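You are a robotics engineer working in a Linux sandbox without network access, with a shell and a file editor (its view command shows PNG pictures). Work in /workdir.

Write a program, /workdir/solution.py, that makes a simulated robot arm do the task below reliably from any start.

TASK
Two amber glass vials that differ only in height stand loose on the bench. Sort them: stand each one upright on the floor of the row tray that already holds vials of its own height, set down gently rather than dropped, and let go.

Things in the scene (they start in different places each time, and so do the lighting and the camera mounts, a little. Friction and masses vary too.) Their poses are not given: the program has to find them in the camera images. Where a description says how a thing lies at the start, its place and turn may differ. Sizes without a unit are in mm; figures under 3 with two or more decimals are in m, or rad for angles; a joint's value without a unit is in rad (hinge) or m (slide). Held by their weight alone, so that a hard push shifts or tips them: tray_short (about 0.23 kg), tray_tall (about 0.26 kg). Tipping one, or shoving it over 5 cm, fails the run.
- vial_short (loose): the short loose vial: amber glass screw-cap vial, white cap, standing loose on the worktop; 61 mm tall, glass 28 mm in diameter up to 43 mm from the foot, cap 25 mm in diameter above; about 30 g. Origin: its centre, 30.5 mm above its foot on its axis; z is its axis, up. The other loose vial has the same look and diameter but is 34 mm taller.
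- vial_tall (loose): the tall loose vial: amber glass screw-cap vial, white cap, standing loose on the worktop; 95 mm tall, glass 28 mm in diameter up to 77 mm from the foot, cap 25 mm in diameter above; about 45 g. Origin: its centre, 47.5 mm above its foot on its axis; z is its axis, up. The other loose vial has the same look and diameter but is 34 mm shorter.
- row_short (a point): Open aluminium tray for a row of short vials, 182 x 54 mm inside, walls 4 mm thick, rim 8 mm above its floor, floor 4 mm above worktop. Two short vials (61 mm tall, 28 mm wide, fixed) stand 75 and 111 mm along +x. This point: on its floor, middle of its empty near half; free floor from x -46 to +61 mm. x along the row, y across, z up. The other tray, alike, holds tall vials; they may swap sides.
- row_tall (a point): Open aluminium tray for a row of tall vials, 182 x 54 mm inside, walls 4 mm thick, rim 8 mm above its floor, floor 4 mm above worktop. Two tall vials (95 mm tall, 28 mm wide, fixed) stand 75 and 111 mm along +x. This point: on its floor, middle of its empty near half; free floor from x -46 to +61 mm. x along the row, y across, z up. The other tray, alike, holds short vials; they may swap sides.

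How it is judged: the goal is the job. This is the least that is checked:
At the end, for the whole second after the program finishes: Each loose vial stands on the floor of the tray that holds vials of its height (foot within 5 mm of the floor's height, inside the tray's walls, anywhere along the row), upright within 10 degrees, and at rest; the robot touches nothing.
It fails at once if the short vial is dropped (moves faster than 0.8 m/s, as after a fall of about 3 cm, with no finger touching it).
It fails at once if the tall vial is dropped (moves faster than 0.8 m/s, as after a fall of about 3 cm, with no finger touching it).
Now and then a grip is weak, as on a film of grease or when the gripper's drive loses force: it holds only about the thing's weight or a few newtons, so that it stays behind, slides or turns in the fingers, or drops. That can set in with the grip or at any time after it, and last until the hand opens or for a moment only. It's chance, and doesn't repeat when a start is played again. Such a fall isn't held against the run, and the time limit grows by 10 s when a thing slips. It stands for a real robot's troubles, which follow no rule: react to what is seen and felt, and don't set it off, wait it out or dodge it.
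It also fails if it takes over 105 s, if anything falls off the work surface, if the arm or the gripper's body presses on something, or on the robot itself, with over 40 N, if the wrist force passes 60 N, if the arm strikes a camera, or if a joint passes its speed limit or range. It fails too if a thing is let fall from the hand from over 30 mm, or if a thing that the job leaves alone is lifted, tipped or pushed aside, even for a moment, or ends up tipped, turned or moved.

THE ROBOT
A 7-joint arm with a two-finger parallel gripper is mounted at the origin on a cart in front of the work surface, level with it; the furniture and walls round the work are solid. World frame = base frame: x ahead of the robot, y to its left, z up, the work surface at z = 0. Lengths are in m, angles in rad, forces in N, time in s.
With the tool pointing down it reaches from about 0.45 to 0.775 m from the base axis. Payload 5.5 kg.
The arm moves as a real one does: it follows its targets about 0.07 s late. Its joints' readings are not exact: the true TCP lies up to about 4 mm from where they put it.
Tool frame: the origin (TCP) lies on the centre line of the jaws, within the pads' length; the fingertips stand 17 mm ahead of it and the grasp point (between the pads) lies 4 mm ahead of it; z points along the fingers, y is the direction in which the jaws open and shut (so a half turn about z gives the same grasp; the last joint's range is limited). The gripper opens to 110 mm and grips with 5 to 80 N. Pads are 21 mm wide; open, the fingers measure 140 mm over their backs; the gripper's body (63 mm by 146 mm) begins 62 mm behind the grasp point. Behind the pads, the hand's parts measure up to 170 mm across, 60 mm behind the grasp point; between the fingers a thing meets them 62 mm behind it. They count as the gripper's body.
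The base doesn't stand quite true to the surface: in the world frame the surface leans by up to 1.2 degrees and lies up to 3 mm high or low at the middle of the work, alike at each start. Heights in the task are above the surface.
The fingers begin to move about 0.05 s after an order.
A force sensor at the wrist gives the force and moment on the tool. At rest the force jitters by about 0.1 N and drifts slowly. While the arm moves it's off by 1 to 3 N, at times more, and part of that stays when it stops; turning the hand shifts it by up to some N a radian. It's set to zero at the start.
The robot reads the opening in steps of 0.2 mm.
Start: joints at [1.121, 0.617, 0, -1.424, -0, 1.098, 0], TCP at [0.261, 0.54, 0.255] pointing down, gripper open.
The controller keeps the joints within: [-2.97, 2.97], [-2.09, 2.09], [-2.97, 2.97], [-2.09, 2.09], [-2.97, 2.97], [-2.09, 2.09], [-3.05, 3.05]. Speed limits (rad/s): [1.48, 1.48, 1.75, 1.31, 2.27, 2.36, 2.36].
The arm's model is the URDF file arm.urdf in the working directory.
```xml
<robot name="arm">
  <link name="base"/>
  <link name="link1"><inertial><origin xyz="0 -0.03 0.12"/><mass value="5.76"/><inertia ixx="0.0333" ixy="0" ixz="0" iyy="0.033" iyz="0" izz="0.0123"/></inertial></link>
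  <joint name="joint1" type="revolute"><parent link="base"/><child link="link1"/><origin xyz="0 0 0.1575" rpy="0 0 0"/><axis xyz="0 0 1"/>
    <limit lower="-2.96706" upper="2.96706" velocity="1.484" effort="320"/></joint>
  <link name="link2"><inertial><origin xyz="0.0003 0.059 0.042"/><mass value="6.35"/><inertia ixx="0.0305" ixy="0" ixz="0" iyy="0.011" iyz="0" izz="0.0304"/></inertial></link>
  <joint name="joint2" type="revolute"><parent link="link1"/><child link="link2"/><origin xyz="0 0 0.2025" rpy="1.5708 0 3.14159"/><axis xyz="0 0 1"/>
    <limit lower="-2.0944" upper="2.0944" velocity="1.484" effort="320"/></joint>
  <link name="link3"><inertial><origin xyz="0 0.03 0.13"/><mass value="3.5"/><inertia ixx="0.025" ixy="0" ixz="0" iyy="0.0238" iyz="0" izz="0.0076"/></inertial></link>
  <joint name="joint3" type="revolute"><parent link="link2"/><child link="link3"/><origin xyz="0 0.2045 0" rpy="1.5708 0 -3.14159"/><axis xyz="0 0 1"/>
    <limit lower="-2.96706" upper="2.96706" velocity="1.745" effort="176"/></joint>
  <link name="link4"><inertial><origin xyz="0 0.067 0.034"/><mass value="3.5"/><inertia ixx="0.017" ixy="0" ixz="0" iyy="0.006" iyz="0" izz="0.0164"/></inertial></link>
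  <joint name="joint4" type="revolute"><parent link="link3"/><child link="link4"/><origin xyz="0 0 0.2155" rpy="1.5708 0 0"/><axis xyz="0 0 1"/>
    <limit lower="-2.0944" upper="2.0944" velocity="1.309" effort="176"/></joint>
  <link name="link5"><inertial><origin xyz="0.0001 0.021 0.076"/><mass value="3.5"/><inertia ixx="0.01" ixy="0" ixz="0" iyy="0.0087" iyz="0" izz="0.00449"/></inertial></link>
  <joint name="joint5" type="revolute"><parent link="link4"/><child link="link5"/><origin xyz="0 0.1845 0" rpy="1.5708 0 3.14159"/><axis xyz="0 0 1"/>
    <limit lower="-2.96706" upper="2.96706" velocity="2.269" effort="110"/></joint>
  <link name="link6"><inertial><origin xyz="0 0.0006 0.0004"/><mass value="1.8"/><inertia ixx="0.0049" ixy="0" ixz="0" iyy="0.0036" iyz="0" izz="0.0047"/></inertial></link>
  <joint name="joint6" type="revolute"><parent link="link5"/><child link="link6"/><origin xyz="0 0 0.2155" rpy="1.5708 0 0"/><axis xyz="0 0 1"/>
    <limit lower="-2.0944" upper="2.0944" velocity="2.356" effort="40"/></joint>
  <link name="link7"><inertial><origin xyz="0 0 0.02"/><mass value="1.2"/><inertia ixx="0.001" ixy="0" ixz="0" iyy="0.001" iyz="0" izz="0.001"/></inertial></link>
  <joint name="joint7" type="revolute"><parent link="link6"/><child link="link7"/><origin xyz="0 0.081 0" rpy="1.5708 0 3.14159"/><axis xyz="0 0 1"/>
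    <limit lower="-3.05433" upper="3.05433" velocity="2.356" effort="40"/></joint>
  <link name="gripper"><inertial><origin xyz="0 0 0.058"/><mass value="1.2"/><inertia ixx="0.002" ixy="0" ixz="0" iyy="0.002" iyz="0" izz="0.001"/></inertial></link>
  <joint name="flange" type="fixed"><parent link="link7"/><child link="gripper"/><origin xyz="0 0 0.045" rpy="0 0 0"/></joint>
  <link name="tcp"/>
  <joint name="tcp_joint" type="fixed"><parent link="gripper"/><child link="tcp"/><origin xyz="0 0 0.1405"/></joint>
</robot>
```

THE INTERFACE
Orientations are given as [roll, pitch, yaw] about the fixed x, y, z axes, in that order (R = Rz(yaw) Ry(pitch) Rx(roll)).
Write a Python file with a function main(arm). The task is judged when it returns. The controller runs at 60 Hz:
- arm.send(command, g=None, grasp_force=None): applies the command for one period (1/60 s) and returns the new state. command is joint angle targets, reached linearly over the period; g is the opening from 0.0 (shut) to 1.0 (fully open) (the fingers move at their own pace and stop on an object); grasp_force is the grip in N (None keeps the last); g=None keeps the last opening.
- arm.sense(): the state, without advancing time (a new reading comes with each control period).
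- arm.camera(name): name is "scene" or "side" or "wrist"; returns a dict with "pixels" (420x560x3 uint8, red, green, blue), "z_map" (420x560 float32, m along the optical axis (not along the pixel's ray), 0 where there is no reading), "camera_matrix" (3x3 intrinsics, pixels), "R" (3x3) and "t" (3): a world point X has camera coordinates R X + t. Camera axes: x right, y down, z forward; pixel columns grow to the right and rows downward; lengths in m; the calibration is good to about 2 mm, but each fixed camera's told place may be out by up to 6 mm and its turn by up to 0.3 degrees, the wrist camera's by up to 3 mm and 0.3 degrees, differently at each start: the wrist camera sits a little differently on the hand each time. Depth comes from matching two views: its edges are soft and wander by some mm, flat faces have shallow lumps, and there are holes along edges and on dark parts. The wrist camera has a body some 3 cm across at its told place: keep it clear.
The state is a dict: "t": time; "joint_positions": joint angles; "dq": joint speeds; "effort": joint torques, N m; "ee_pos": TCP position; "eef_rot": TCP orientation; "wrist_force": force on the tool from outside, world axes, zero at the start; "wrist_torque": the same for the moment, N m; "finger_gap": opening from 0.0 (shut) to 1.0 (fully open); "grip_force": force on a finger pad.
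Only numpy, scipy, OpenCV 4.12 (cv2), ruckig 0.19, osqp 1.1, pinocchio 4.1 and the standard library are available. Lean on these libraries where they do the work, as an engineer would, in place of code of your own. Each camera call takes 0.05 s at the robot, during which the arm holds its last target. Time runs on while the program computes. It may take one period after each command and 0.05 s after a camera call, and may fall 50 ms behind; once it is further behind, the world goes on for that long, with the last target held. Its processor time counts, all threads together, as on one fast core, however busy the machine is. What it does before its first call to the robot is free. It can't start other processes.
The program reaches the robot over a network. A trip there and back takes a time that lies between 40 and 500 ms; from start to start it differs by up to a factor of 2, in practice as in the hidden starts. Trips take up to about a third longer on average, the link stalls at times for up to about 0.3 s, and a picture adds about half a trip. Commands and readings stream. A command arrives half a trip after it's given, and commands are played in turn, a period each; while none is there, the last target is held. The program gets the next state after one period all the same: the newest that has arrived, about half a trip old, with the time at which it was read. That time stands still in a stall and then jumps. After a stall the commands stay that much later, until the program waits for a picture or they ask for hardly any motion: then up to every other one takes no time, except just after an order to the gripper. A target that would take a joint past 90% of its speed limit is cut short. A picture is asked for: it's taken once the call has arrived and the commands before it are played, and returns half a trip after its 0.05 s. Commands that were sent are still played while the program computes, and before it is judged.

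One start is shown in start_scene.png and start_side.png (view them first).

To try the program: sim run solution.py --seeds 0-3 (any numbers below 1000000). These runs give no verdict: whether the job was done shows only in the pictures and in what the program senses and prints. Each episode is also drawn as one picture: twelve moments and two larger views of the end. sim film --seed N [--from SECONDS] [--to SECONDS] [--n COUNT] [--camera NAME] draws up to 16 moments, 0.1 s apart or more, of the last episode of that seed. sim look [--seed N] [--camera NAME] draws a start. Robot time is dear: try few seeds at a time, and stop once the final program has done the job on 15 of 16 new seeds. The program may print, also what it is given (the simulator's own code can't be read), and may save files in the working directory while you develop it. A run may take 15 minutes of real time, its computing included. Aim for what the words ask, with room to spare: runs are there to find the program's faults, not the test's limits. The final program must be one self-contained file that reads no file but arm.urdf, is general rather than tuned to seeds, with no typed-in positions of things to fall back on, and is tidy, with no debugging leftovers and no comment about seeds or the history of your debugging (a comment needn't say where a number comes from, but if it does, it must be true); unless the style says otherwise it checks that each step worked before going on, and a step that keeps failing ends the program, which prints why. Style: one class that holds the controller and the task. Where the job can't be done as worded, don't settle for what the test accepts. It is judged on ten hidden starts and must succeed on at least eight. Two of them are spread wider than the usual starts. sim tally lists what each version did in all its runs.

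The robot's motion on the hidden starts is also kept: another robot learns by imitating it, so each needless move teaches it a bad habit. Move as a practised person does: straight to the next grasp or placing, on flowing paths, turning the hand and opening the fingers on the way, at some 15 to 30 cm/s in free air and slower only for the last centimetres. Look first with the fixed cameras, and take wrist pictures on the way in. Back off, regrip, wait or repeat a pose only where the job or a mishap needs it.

View /workdir/start_scene.png

View /workdir/start_side.png

```bash
cd /workdir; ls -la; sim --help; sim run --help; sim look --help; sim film --help; nproc; python3 -c "import matplotlib; print('mpl')"
```

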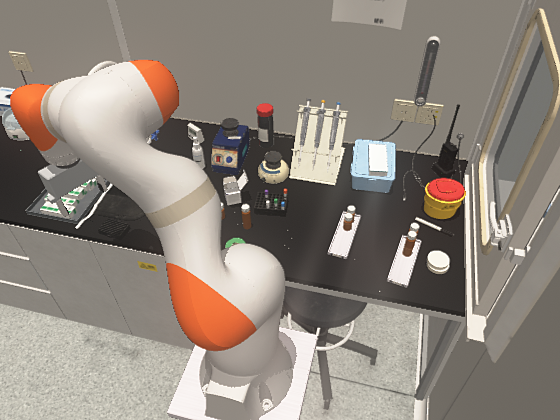

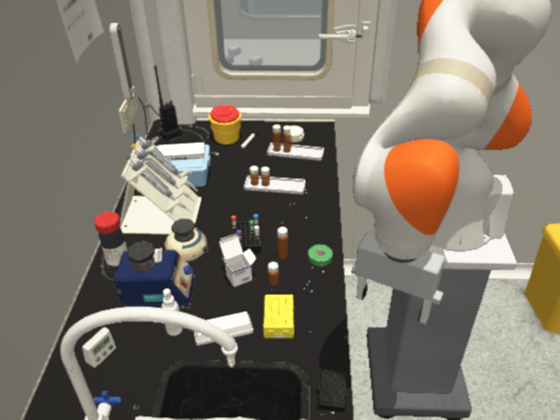

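```text
total 616
drwxr-xr-x  3 agent agent   4096 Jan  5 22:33 .
drwxr-xr-x 23 root  root    4096 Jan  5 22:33 ..
-rw-r--r--  1 agent agent   3287 Jan  1  1970 arm.urdf
drwxr-xr-x  2 agent agent   4096 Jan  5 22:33 pics
-rw-r--r--  1 agent agent 325999 Jan  1  1970 start_scene.png
-rw-r--r--  1 agent agent 282745 Jan  1  1970 start_side.png
usage: sim [-h] {run,look,film,tally} ...

positional arguments:
  {run,look,film,tally}

options:
  -h, --help            show this help message and exit
usage: sim run [-h] [--seeds SEEDS] [--film] program

positional arguments:
  program

options:
  -h, --help     show this help message and exit
  --seeds SEEDS
  --film
usage: sim look [-h] [--seed SEED] [--camera CAMERA]

options:
  -h, --help       show this help message and exit
  --seed SEED
  --camera CAMERA
usage: sim film [-h] [--seed SEED] [--from START] [--to STOP] [--n N]
                [--camera CAMERA]

options:
  -h, --help       show this help message and exit
  --seed SEED
  --from START
  --to STOP
  --n N
  --camera CAMERA
4
Traceback (most recent call last):
  File "<string>", line 1, in <module>
    import matplotlib; print('mpl')
    ^^^^^^^^^^^^^^^^^
ModuleNotFoundError: No module named 'matplotlib'
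```

```bash
cd /workdir; for s in 1 2 3 4 5 6; do sim look --seed $s --camera scene;  sim look --seed $s --camera side; done; sim look --seed 1 --camera wrist; ls pics
```

```text
picture: /workdir/pics/look_1.png
picture: /workdir/pics/look_2.png
picture: /workdir/pics/look_3.png
picture: /workdir/pics/look_4.png
picture: /workdir/pics/look_5.png
picture: /workdir/pics/look_6.png
picture: /workdir/pics/look_7.png
picture: /workdir/pics/look_8.png
picture: /workdir/pics/look_9.png
picture: /workdir/pics/look_10.png
picture: /workdir/pics/look_11.png
picture: /workdir/pics/look_12.png
picture: /workdir/pics/look_13.png
look_1.png
look_10.png
look_11.png
look_12.png
look_13.png
look_2.png
look_3.png
look_4.png
look_5.png
look_6.png
look_7.png
look_8.png
look_9.png
```

```bash
cd /workdir; python3 -c "
import cv2,numpy as np
im=[cv2.imread(f'pics/look_{i}.png') for i in range(1,14)]
print([i.shape for i in im])
cv2.imwrite('m.png',np.vstack([np.hstack(im[i:i+4]) for i in (0,4,8)]))"
```

View /workdir/m.png

View /workdir/pics/look_13.png

```text
[(420, 560, 3), (420, 560, 3), (420, 560, 3), (420, 560, 3), (420, 560, 3), (420, 560, 3), (420, 560, 3), (420, 560, 3), (420, 560, 3), (420, 560, 3), (420, 560, 3), (420, 560, 3), (420, 560, 3)]
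```

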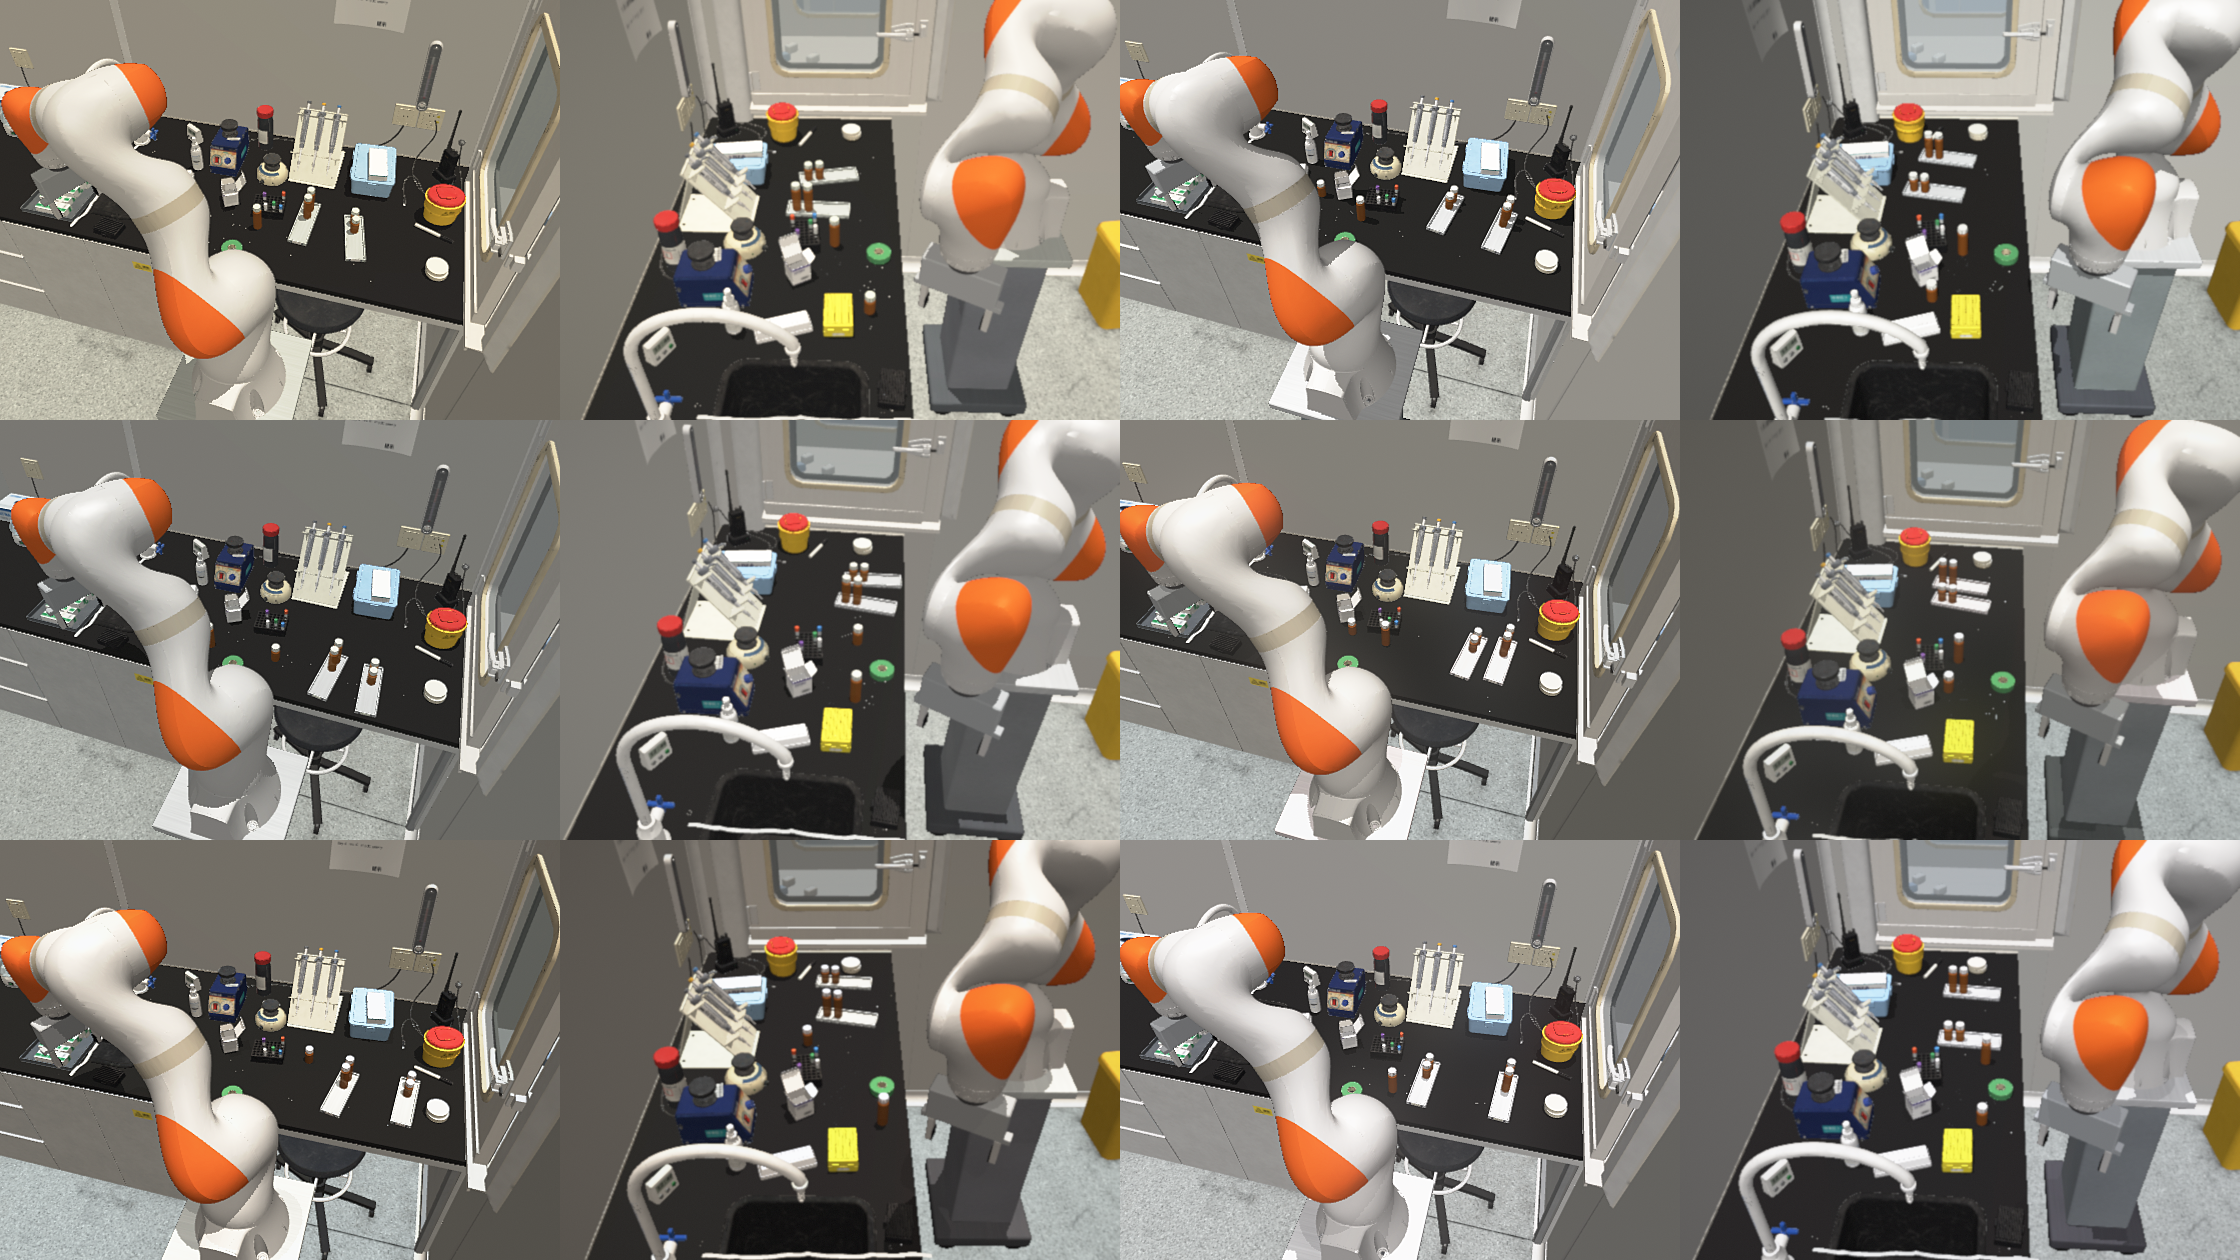

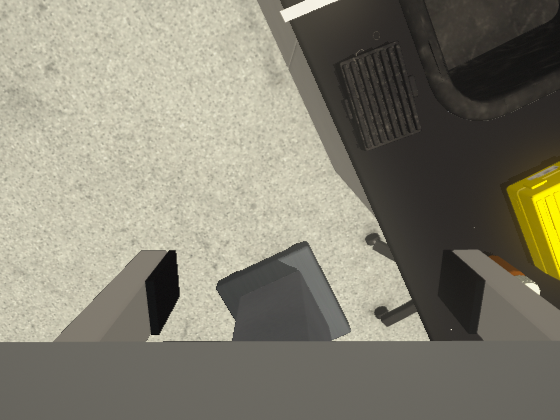

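```bash
cd /workdir; mkdir -p data; cat > grab.py <<'E'
import pickle, time, numpy as np
def main(arm):
    d={'s':arm.sense()}
    for n in ('scene','side','wrist'):
        d[n]=arm.camera(n); print(n,arm.sense()['t'])
    d['side2']=arm.camera('side')
    pickle.dump(d,open('data/start_%d.pkl'%time.time_ns(),'wb'))
    np.set_printoptions(precision=4,suppress=True)
    for n in ('scene','side','wrist'):
        print(n,-d[n]['R'].T@d[n]['t'])
E
sim run grab.py --seeds 0-9; ls -la data
python3 -c "
import pickle,glob,numpy as np
np.set_printoptions(precision=4,suppress=True)
d=pickle.load(open(sorted(glob.glob('data/start*'))[0],'rb'))
print(d['s'])
for n in ('scene','side','wrist'): print(d[n].keys(),d[n]['camera_matrix'],d[n]['R'])
"
```

```text
seed 0: ran (3.05 s)
  peaks (forces smoothed over 0.04 s; joint_speed as a share of its limit): {'wrist_N': 0.03, 'joint_speed': 0.0}
  printed:
    scene 0.2667
    side 0.7167
    wrist 1.15
    scene [-0.5006 -0.285   1.156 ]
    side [0.4515 1.2346 1.0743]
    wrist [0.2785 0.6058 0.3762]
seed 1: ran (2.7 s)
  peaks (forces smoothed over 0.04 s; joint_speed as a share of its limit): {'wrist_N': 0.03, 'joint_speed': 0.0}
  printed:
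    scene 0.2417
    side 0.575
    wrist 0.9417
    scene [-0.4844 -0.2667  1.1587]
    side [0.4694 1.2393 1.0973]
    wrist [0.2785 0.6058 0.3762]
seed 2: ran (2.78 s)
  peaks (forces smoothed over 0.04 s; joint_speed as a share of its limit): {'wrist_N': 0.03, 'joint_speed': 0.0}
  printed:
    scene 0.2833
    side 0.6417
    wrist 0.9917
    scene [-0.5051 -0.2855  1.1647]
    side [0.4745 1.2343 1.0923]
    wrist [0.2785 0.6058 0.3762]
seed 3: ran (3.23 s)
  peaks (forces smoothed over 0.04 s; joint_speed as a share of its limit): {'wrist_N': 0.03, 'joint_speed': 0.0}
  printed:
    scene 0.3333
    side 0.8
    wrist 1.3083
    scene [-0.4955 -0.2738  1.1689]
    side [0.4514 1.2319 1.0893]
    wrist [0.2785 0.6058 0.3762]
seed 4: ran (3.49 s)
  peaks (forces smoothed over 0.04 s; joint_speed as a share of its limit): {'wrist_N': 0.03, 'joint_speed': 0.0}
  printed:
    scene 0.4083
    side 0.8833
    wrist 1.5083
    scene [-0.4888 -0.2632  1.1805]
    side [0.4585 1.2405 1.0981]
    wrist [0.2785 0.6058 0.3762]
seed 5: ran (3.1 s)
  peaks (forces smoothed over 0.04 s; joint_speed as a share of its limit): {'wrist_N': 0.03, 'joint_speed': 0.0}
  printed:
    scene 0.45
    side 0.85
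    wrist 1.25
    scene [-0.4936 -0.2574  1.1575]
    side [0.4802 1.2293 1.0829]
    wrist [0.2785 0.6058 0.3762]
seed 6: ran (3.51 s)
  peaks (forces smoothed over 0.04 s; joint_speed as a share of its limit): {'wrist_N': 0.03, 'joint_speed': 0.0}
  printed:
    scene 0.3917
    side 0.8917
    wrist 1.5417
    scene [-0.4825 -0.2575  1.1815]
    side [0.4547 1.2292 1.0984]
    wrist [0.2785 0.6058 0.3762]
seed 7: ran (2.93 s)
  peaks (forces smoothed over 0.04 s; joint_speed as a share of its limit): {'wrist_N': 0.03, 'joint_speed': 0.0}
  printed:
    scene 0.25
    side 0.6417
    wrist 1.05
    scene [-0.5145 -0.2783  1.1533]
    side [0.4532 1.2156 1.0683]
    wrist [0.2785 0.6058 0.3762]
seed 8: ran (3.39 s)
  peaks (forces smoothed over 0.04 s; joint_speed as a share of its limit): {'wrist_N': 0.03, 'joint_speed': 0.0}
  printed:
    scene 0.3917
    side 0.8833
    wrist 1.4333
    scene [-0.5151 -0.2658  1.1766]
    side [0.4803 1.2425 1.091 ]
    wrist [0.2785 0.6058 0.3762]
seed 9: ran (3.34 s)
  peaks (forces smoothed over 0.04 s; joint_speed as a share of its limit): {'wrist_N': 0.03, 'joint_speed': 0.0}
  printed:
    scene 0.3417
    side 0.8417
    wrist 1.3667
    scene [-0.504  -0.2529  1.1571]
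    side [0.4704 1.2148 1.0807]
    wrist [0.2785 0.6058 0.3762]
10 run
total 64368
drwxr-xr-x 2 agent agent    4096 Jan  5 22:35 .
drwxr-xr-x 4 agent agent    4096 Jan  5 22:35 ..
-rw-r--r-- 1 agent agent 6587951 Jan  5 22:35 start_1799188549052428195.pkl
-rw-r--r-- 1 agent agent 6587951 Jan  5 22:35 start_1799188549066113594.pkl
-rw-r--r-- 1 agent agent 6587951 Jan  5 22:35 start_1799188549121524001.pkl
-rw-r--r-- 1 agent agent 6587951 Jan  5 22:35 start_1799188549473437800.pkl
-rw-r--r-- 1 agent agent 6587951 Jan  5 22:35 start_1799188553217777296.pkl
-rw-r--r-- 1 agent agent 6587951 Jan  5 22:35 start_1799188553493398320.pkl
-rw-r--r-- 1 agent agent 6587951 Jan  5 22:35 start_1799188553495157150.pkl
-rw-r--r-- 1 agent agent 6587951 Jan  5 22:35 start_1799188554552145137.pkl
-rw-r--r-- 1 agent agent 6587951 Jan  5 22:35 start_1799188556915510386.pkl
-rw-r--r-- 1 agent agent 6587951 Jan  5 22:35 start_1799188557023955000.pkl
{'t': 0.0, 'joint_positions': array([ 1.121 ,  0.6173,  0.    , -1.4244,  0.    ,  1.0983, -0.    ]), 'dq': array([-0.0023, -0.    ,  0.0026,  0.0023,  0.0014,  0.0022,  0.0011]), 'effort': array([ -1.1353, -60.345 ,  -1.0569,  24.7174,  -0.6832,  -0.0015,
         0.0036]), 'ee_pos': array([0.2609, 0.5403, 0.2545]), 'eef_rot': array([ 3.1416,  0.0016, -2.0206]), 'wrist_force': array([0., 0., 0.]), 'wrist_torque': array([ 0.0027, -0.0062,  0.0018]), 'grip_force': 0.0, 'finger_gap': 0.9999547511312217}
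dict_keys(['pixels', 'z_map', 'camera_matrix', 'R', 't']) [[471.8969   0.     278.7042]
 [  0.     471.8969 212.3532]
 [  0.       0.       1.    ]] [[ 0.27   -0.9626 -0.0206]
 [-0.694  -0.1798 -0.6972]
 [ 0.6675  0.2025 -0.7166]]
dict_keys(['pixels', 'z_map', 'camera_matrix', 'R', 't']) [[549.8669   0.     276.2814]
 [  0.     549.8669 207.6619]
 [  0.       0.       1.    ]] [[-0.9993 -0.0362  0.0082]
 [-0.0297  0.6454 -0.7633]
 [ 0.0223 -0.763  -0.646 ]]
dict_keys(['pixels', 'z_map', 'camera_matrix', 'R', 't']) [[358.4302   0.     283.3664]
 [  0.     358.4302 201.5657]
 [  0.       0.       1.    ]] [[ 0.9003 -0.4353 -0.0005]
 [-0.4198 -0.8685  0.2638]
 [-0.1152 -0.2373 -0.9646]]
```

```bash
cd /workdir; cat > util.py <<'E'
import pickle,glob,numpy as np,cv2
np.set_printoptions(precision=4,suppress=True,linewidth=160)
def starts(): return [pickle.load(open(f,'rb')) for f in sorted(glob.glob('data/start*'))]
def cloud(c):
    K=c['camera_matrix'];z=c['z_map'];v,u=np.mgrid[:420,:560]
    P=np.stack([(u-K[0,2])/K[0,0]*z,(v-K[1,2])/K[1,1]*z,z],-1)
    return (P-c['t'])@c['R']
def hmap(c,lo=-.02,hi=.13):
    P=cloud(c); im=cv2.applyColorMap(np.clip((P[...,2]-lo)/(hi-lo)*255,0,255).astype('u1'),cv2.COLORMAP_TURBO); im[c['z_map']==0]=0; return im
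def top(cs,res=.002,lo=-.02,hi=.25):
    H,W=int(.8/res),int(1.6/res); a=np.full((H,W,3),90,'u1'); b=np.zeros((H,W,3),'u1')
    P=np.vstack([cloud(c)[c['z_map']>0] for c in cs]); C=np.vstack([c['pixels'][c['z_map']>0] for c in cs])
    k=(P[:,2]<.45)&(P[:,2]>-.05);P=P[k];C=C[k];o=np.argsort(P[:,2]);P=P[o];C=C[o]
    i=((1.1-P[:,0])/res).astype(int);j=((.8-P[:,1])/res).astype(int);k=(i>=0)&(i<H)&(j>=0)&(j<W)
    a[i[k],j[k]]=C[k][:,::-1]
    b[i[k],j[k]]=cv2.applyColorMap(np.clip((P[k,2]-lo)/(hi-lo)*255,0,255).astype('u1')[:,None],cv2.COLORMAP_TURBO)[:,0]
    return np.vstack([a,b])
E
python3 -c "
from util import *
d=starts()[0]
r=[]
for n,(y,x) in (('scene',(130,180)),('side',(110,130))):
    c=d[n]; r.append(np.hstack([cv2.resize(i[y:y+220,x:x+280],None,fx=3,fy=3,interpolation=0) for i in (c['pixels'][...,::-1],hmap(c))]))
cv2.imwrite('m.png',np.vstack(r))
cv2.imwrite('m2.png',cv2.resize(top([d['scene'],d['side']],.003),None,fx=3,fy=3,interpolation=0))
"
```

View /workdir/m.png

View /workdir/m2.png

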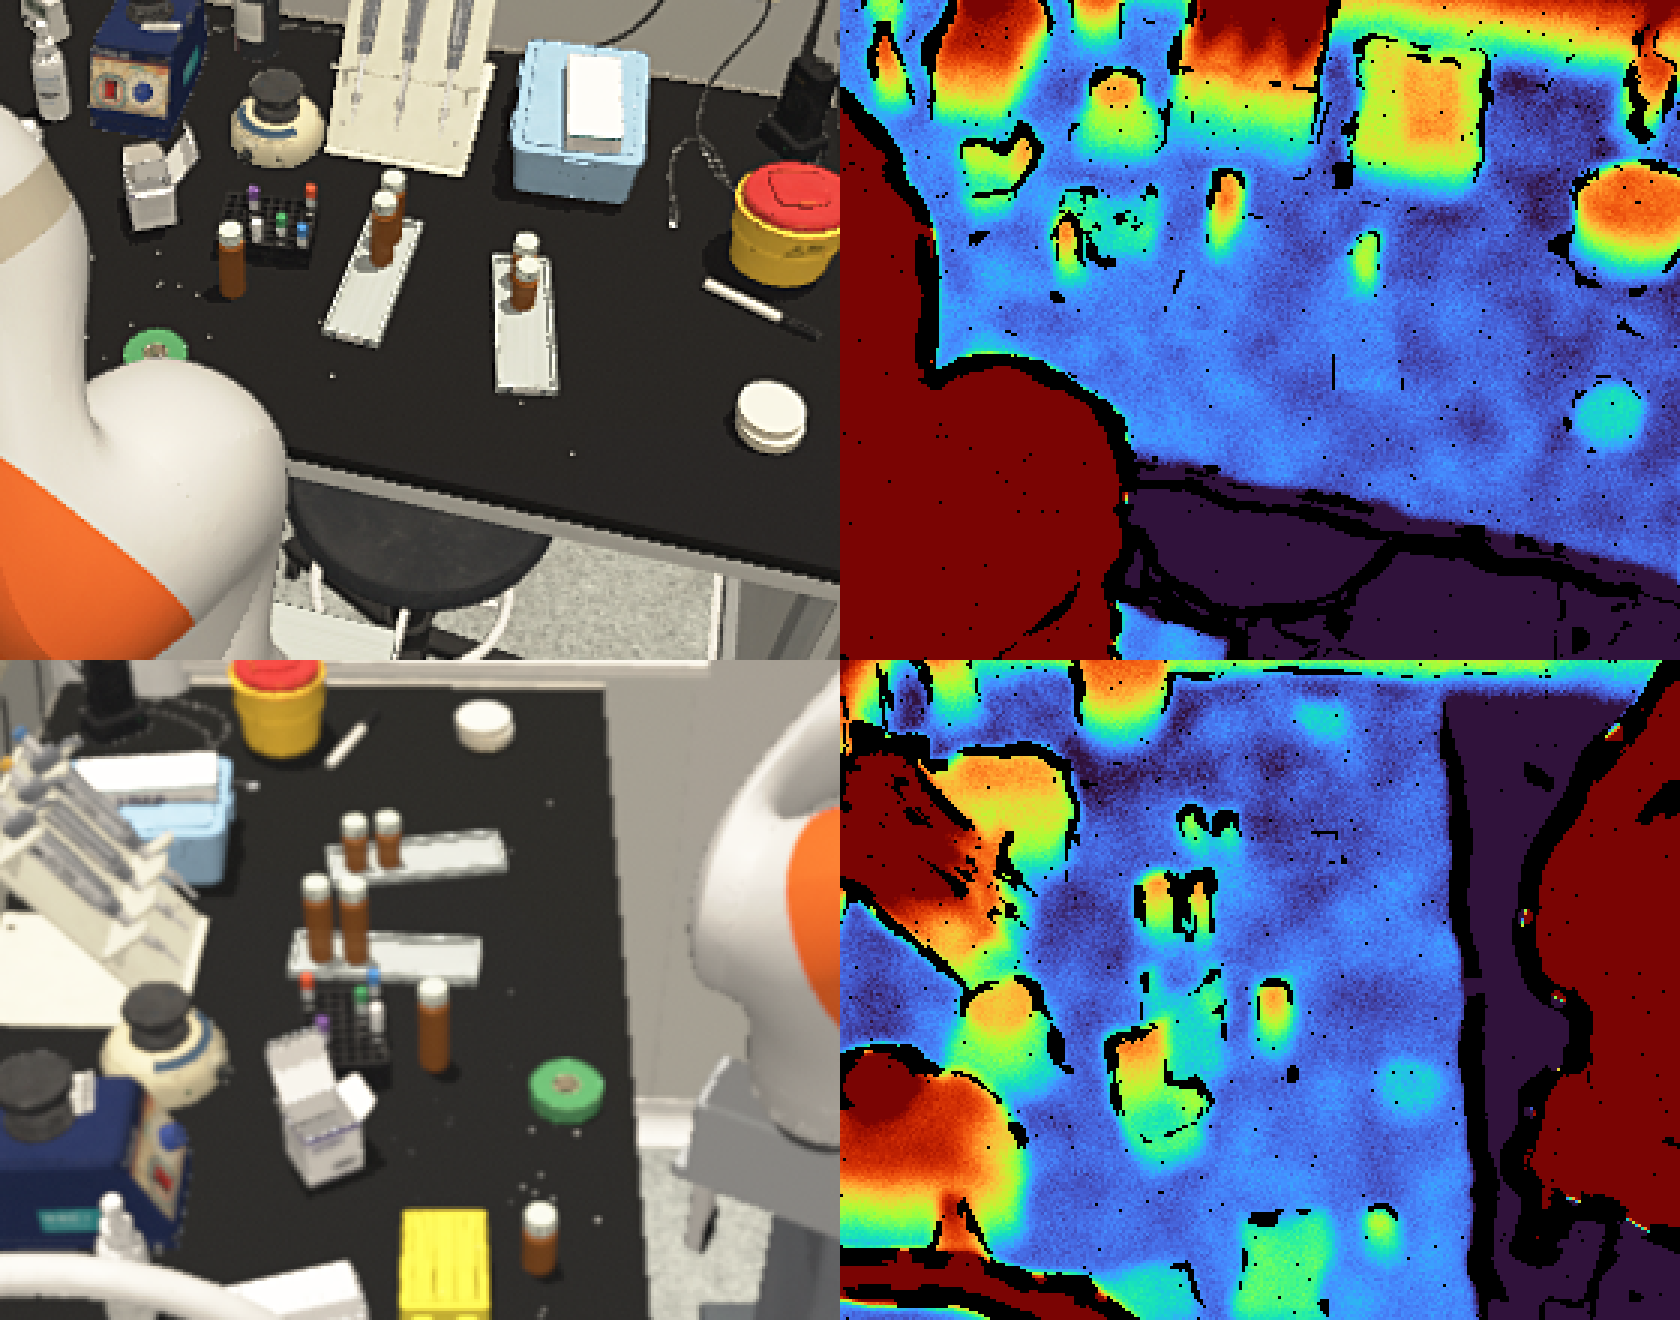

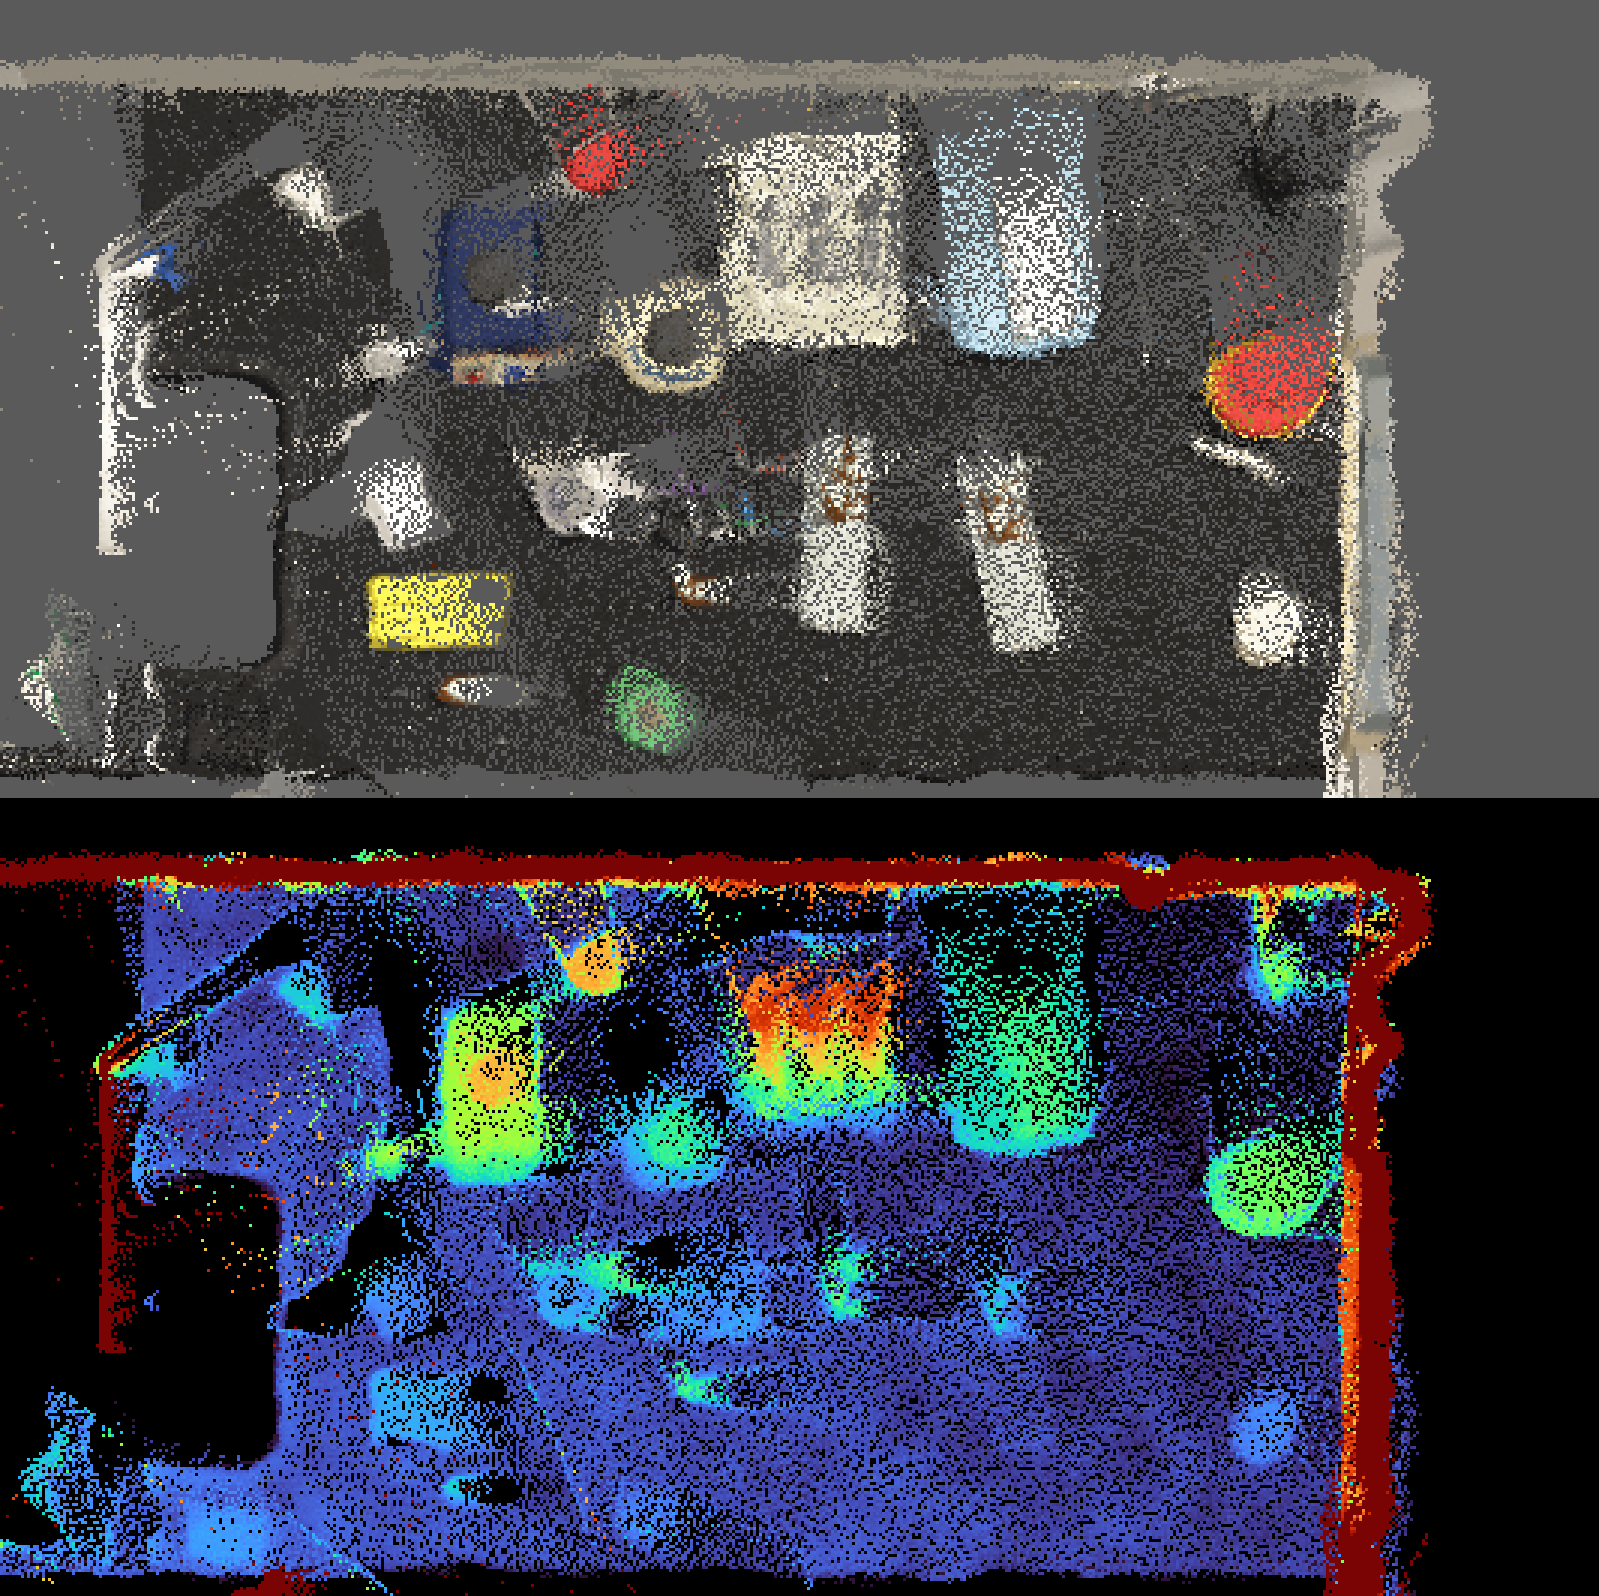

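```bash
cd /workdir; cat > t1.py <<'E'
from util import *
S=starts();r=[]
for d in S:
    o=[]
    for n in ('scene','side','wrist'):
        c=d[n];P=cloud(c);k=(c['z_map']>0)&(abs(P[...,2])<.03)&(c['pixels'].max(-1)<80)&(np.hypot(P[...,0],P[...,1])<.9)&(P[...,0]>.35)
        p=P[k];A=np.c_[p[:,0]-.55,p[:,1],np.ones(len(p))];w=np.ones(len(p),bool)
        for t in (.02,.012,.008,.008):
            s=np.linalg.lstsq(A[w],p[w,2],rcond=None)[0];w=abs(A@s-p[:,2])<t
        o+=[*s,np.std((A@s-p[:,2])[w])]
    print(np.array(o))
    for n,(y,x) in (('scene',(130,180)),('side',(110,130))):
        im=d[n]['pixels'];h=cv2.cvtColor(im,cv2.COLOR_RGB2HSV)
        m=(h[...,0]>=6)&(h[...,0]<=17)&(h[...,1]>120)&(h[...,2]>45)&(h[...,2]<190)
        w=(h[...,1]<60)&(h[...,2]>120)
        v=im[...,::-1].copy();v[m]=(255,0,255);v[w]=(255,255,200)
        r.append(cv2.resize(v[y:y+220,x:x+280],None,fx=1.7,fy=1.7,interpolation=0))
cv2.imwrite('m.png',np.vstack([np.hstack(r[i:i+4]) for i in range(0,20,4)]))
c=S[0]['side'];print(cv2.cvtColor(c['pixels'],cv2.COLOR_RGB2HSV)[212:250,274].T);print(c['pixels'][235,265:284].T)
E
python3 t1.py
```

View /workdir/m.png

```text
[-0.0133  0.018   0.0016  0.0037 -0.0179  0.0126 -0.0017  0.0038  0.0034  0.0214 -0.0001  0.0028]
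[-0.0082  0.0187 -0.0031  0.0037 -0.0106  0.016  -0.0041  0.0038  0.0063  0.0201  0.0029  0.0028]
[-0.0094  0.0092  0.0029  0.0039 -0.0109  0.009   0.0099  0.0038  0.0005  0.0207  0.0016  0.0028]
[-0.0192  0.0192  0.0063  0.0037 -0.019   0.0155 -0.0097  0.0039 -0.0007  0.0209 -0.001   0.0028]
[-0.0136  0.0126  0.0022  0.0038 -0.0168  0.0146 -0.0055  0.0038  0.005   0.0227  0.0008  0.0028]
[-0.0093  0.0143  0.0098  0.0038 -0.0097  0.0136  0.0025  0.0039  0.0003  0.0186  0.0021  0.0027]
[-0.0164  0.0154  0.0049  0.0037 -0.0198  0.0141 -0.0045  0.0037  0.0046  0.0213 -0.0012  0.0028]
[-0.0128  0.0148 -0.0017  0.0038 -0.0085  0.0141  0.0086  0.0037  0.003   0.0179  0.0001  0.0028]
[-0.0113  0.0115  0.0053  0.0037 -0.0166  0.0095  0.0134  0.0038  0.006   0.0193  0.0019  0.0027]
[-0.0117  0.0182  0.0042  0.0037 -0.0218  0.0193 -0.0098  0.0038  0.0057  0.0227  0.0012  0.0027]
[[ 30  30  30  32  30  30  30  30  30  28  26  27  26  17  13  13  13  13  13  13  13  14  13  13  13  13  13  13  14  13  13  13  13  13  13  11   9  30]
 [ 11  10  10  16  16  11  10  10  12  21  31  30  31  63 134 176 186 191 188 194 192 192 189 190 189 189 188 192 192 189 194 189 189 190 189 149  48  13]
 [238 241 241 224 244 251 251 251 251 236 197 171 164 158 162 154 126 111 110 109 110 109 109 110 109 109 110 109 109 108 108 108 109 110 101  65  37  38]]
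[[ 46  45  46  50  70  96 104 107 109 110 110 108 105  96  77  53  45  47  46]
 [ 45  44  45  46  50  58  60  61  63  64  64  63  61  57  51  46  44  46  45]
 [ 43  42  43  43  39  29  25  27  29  28  29  28  28  27  34  41  42  43  41]]
```

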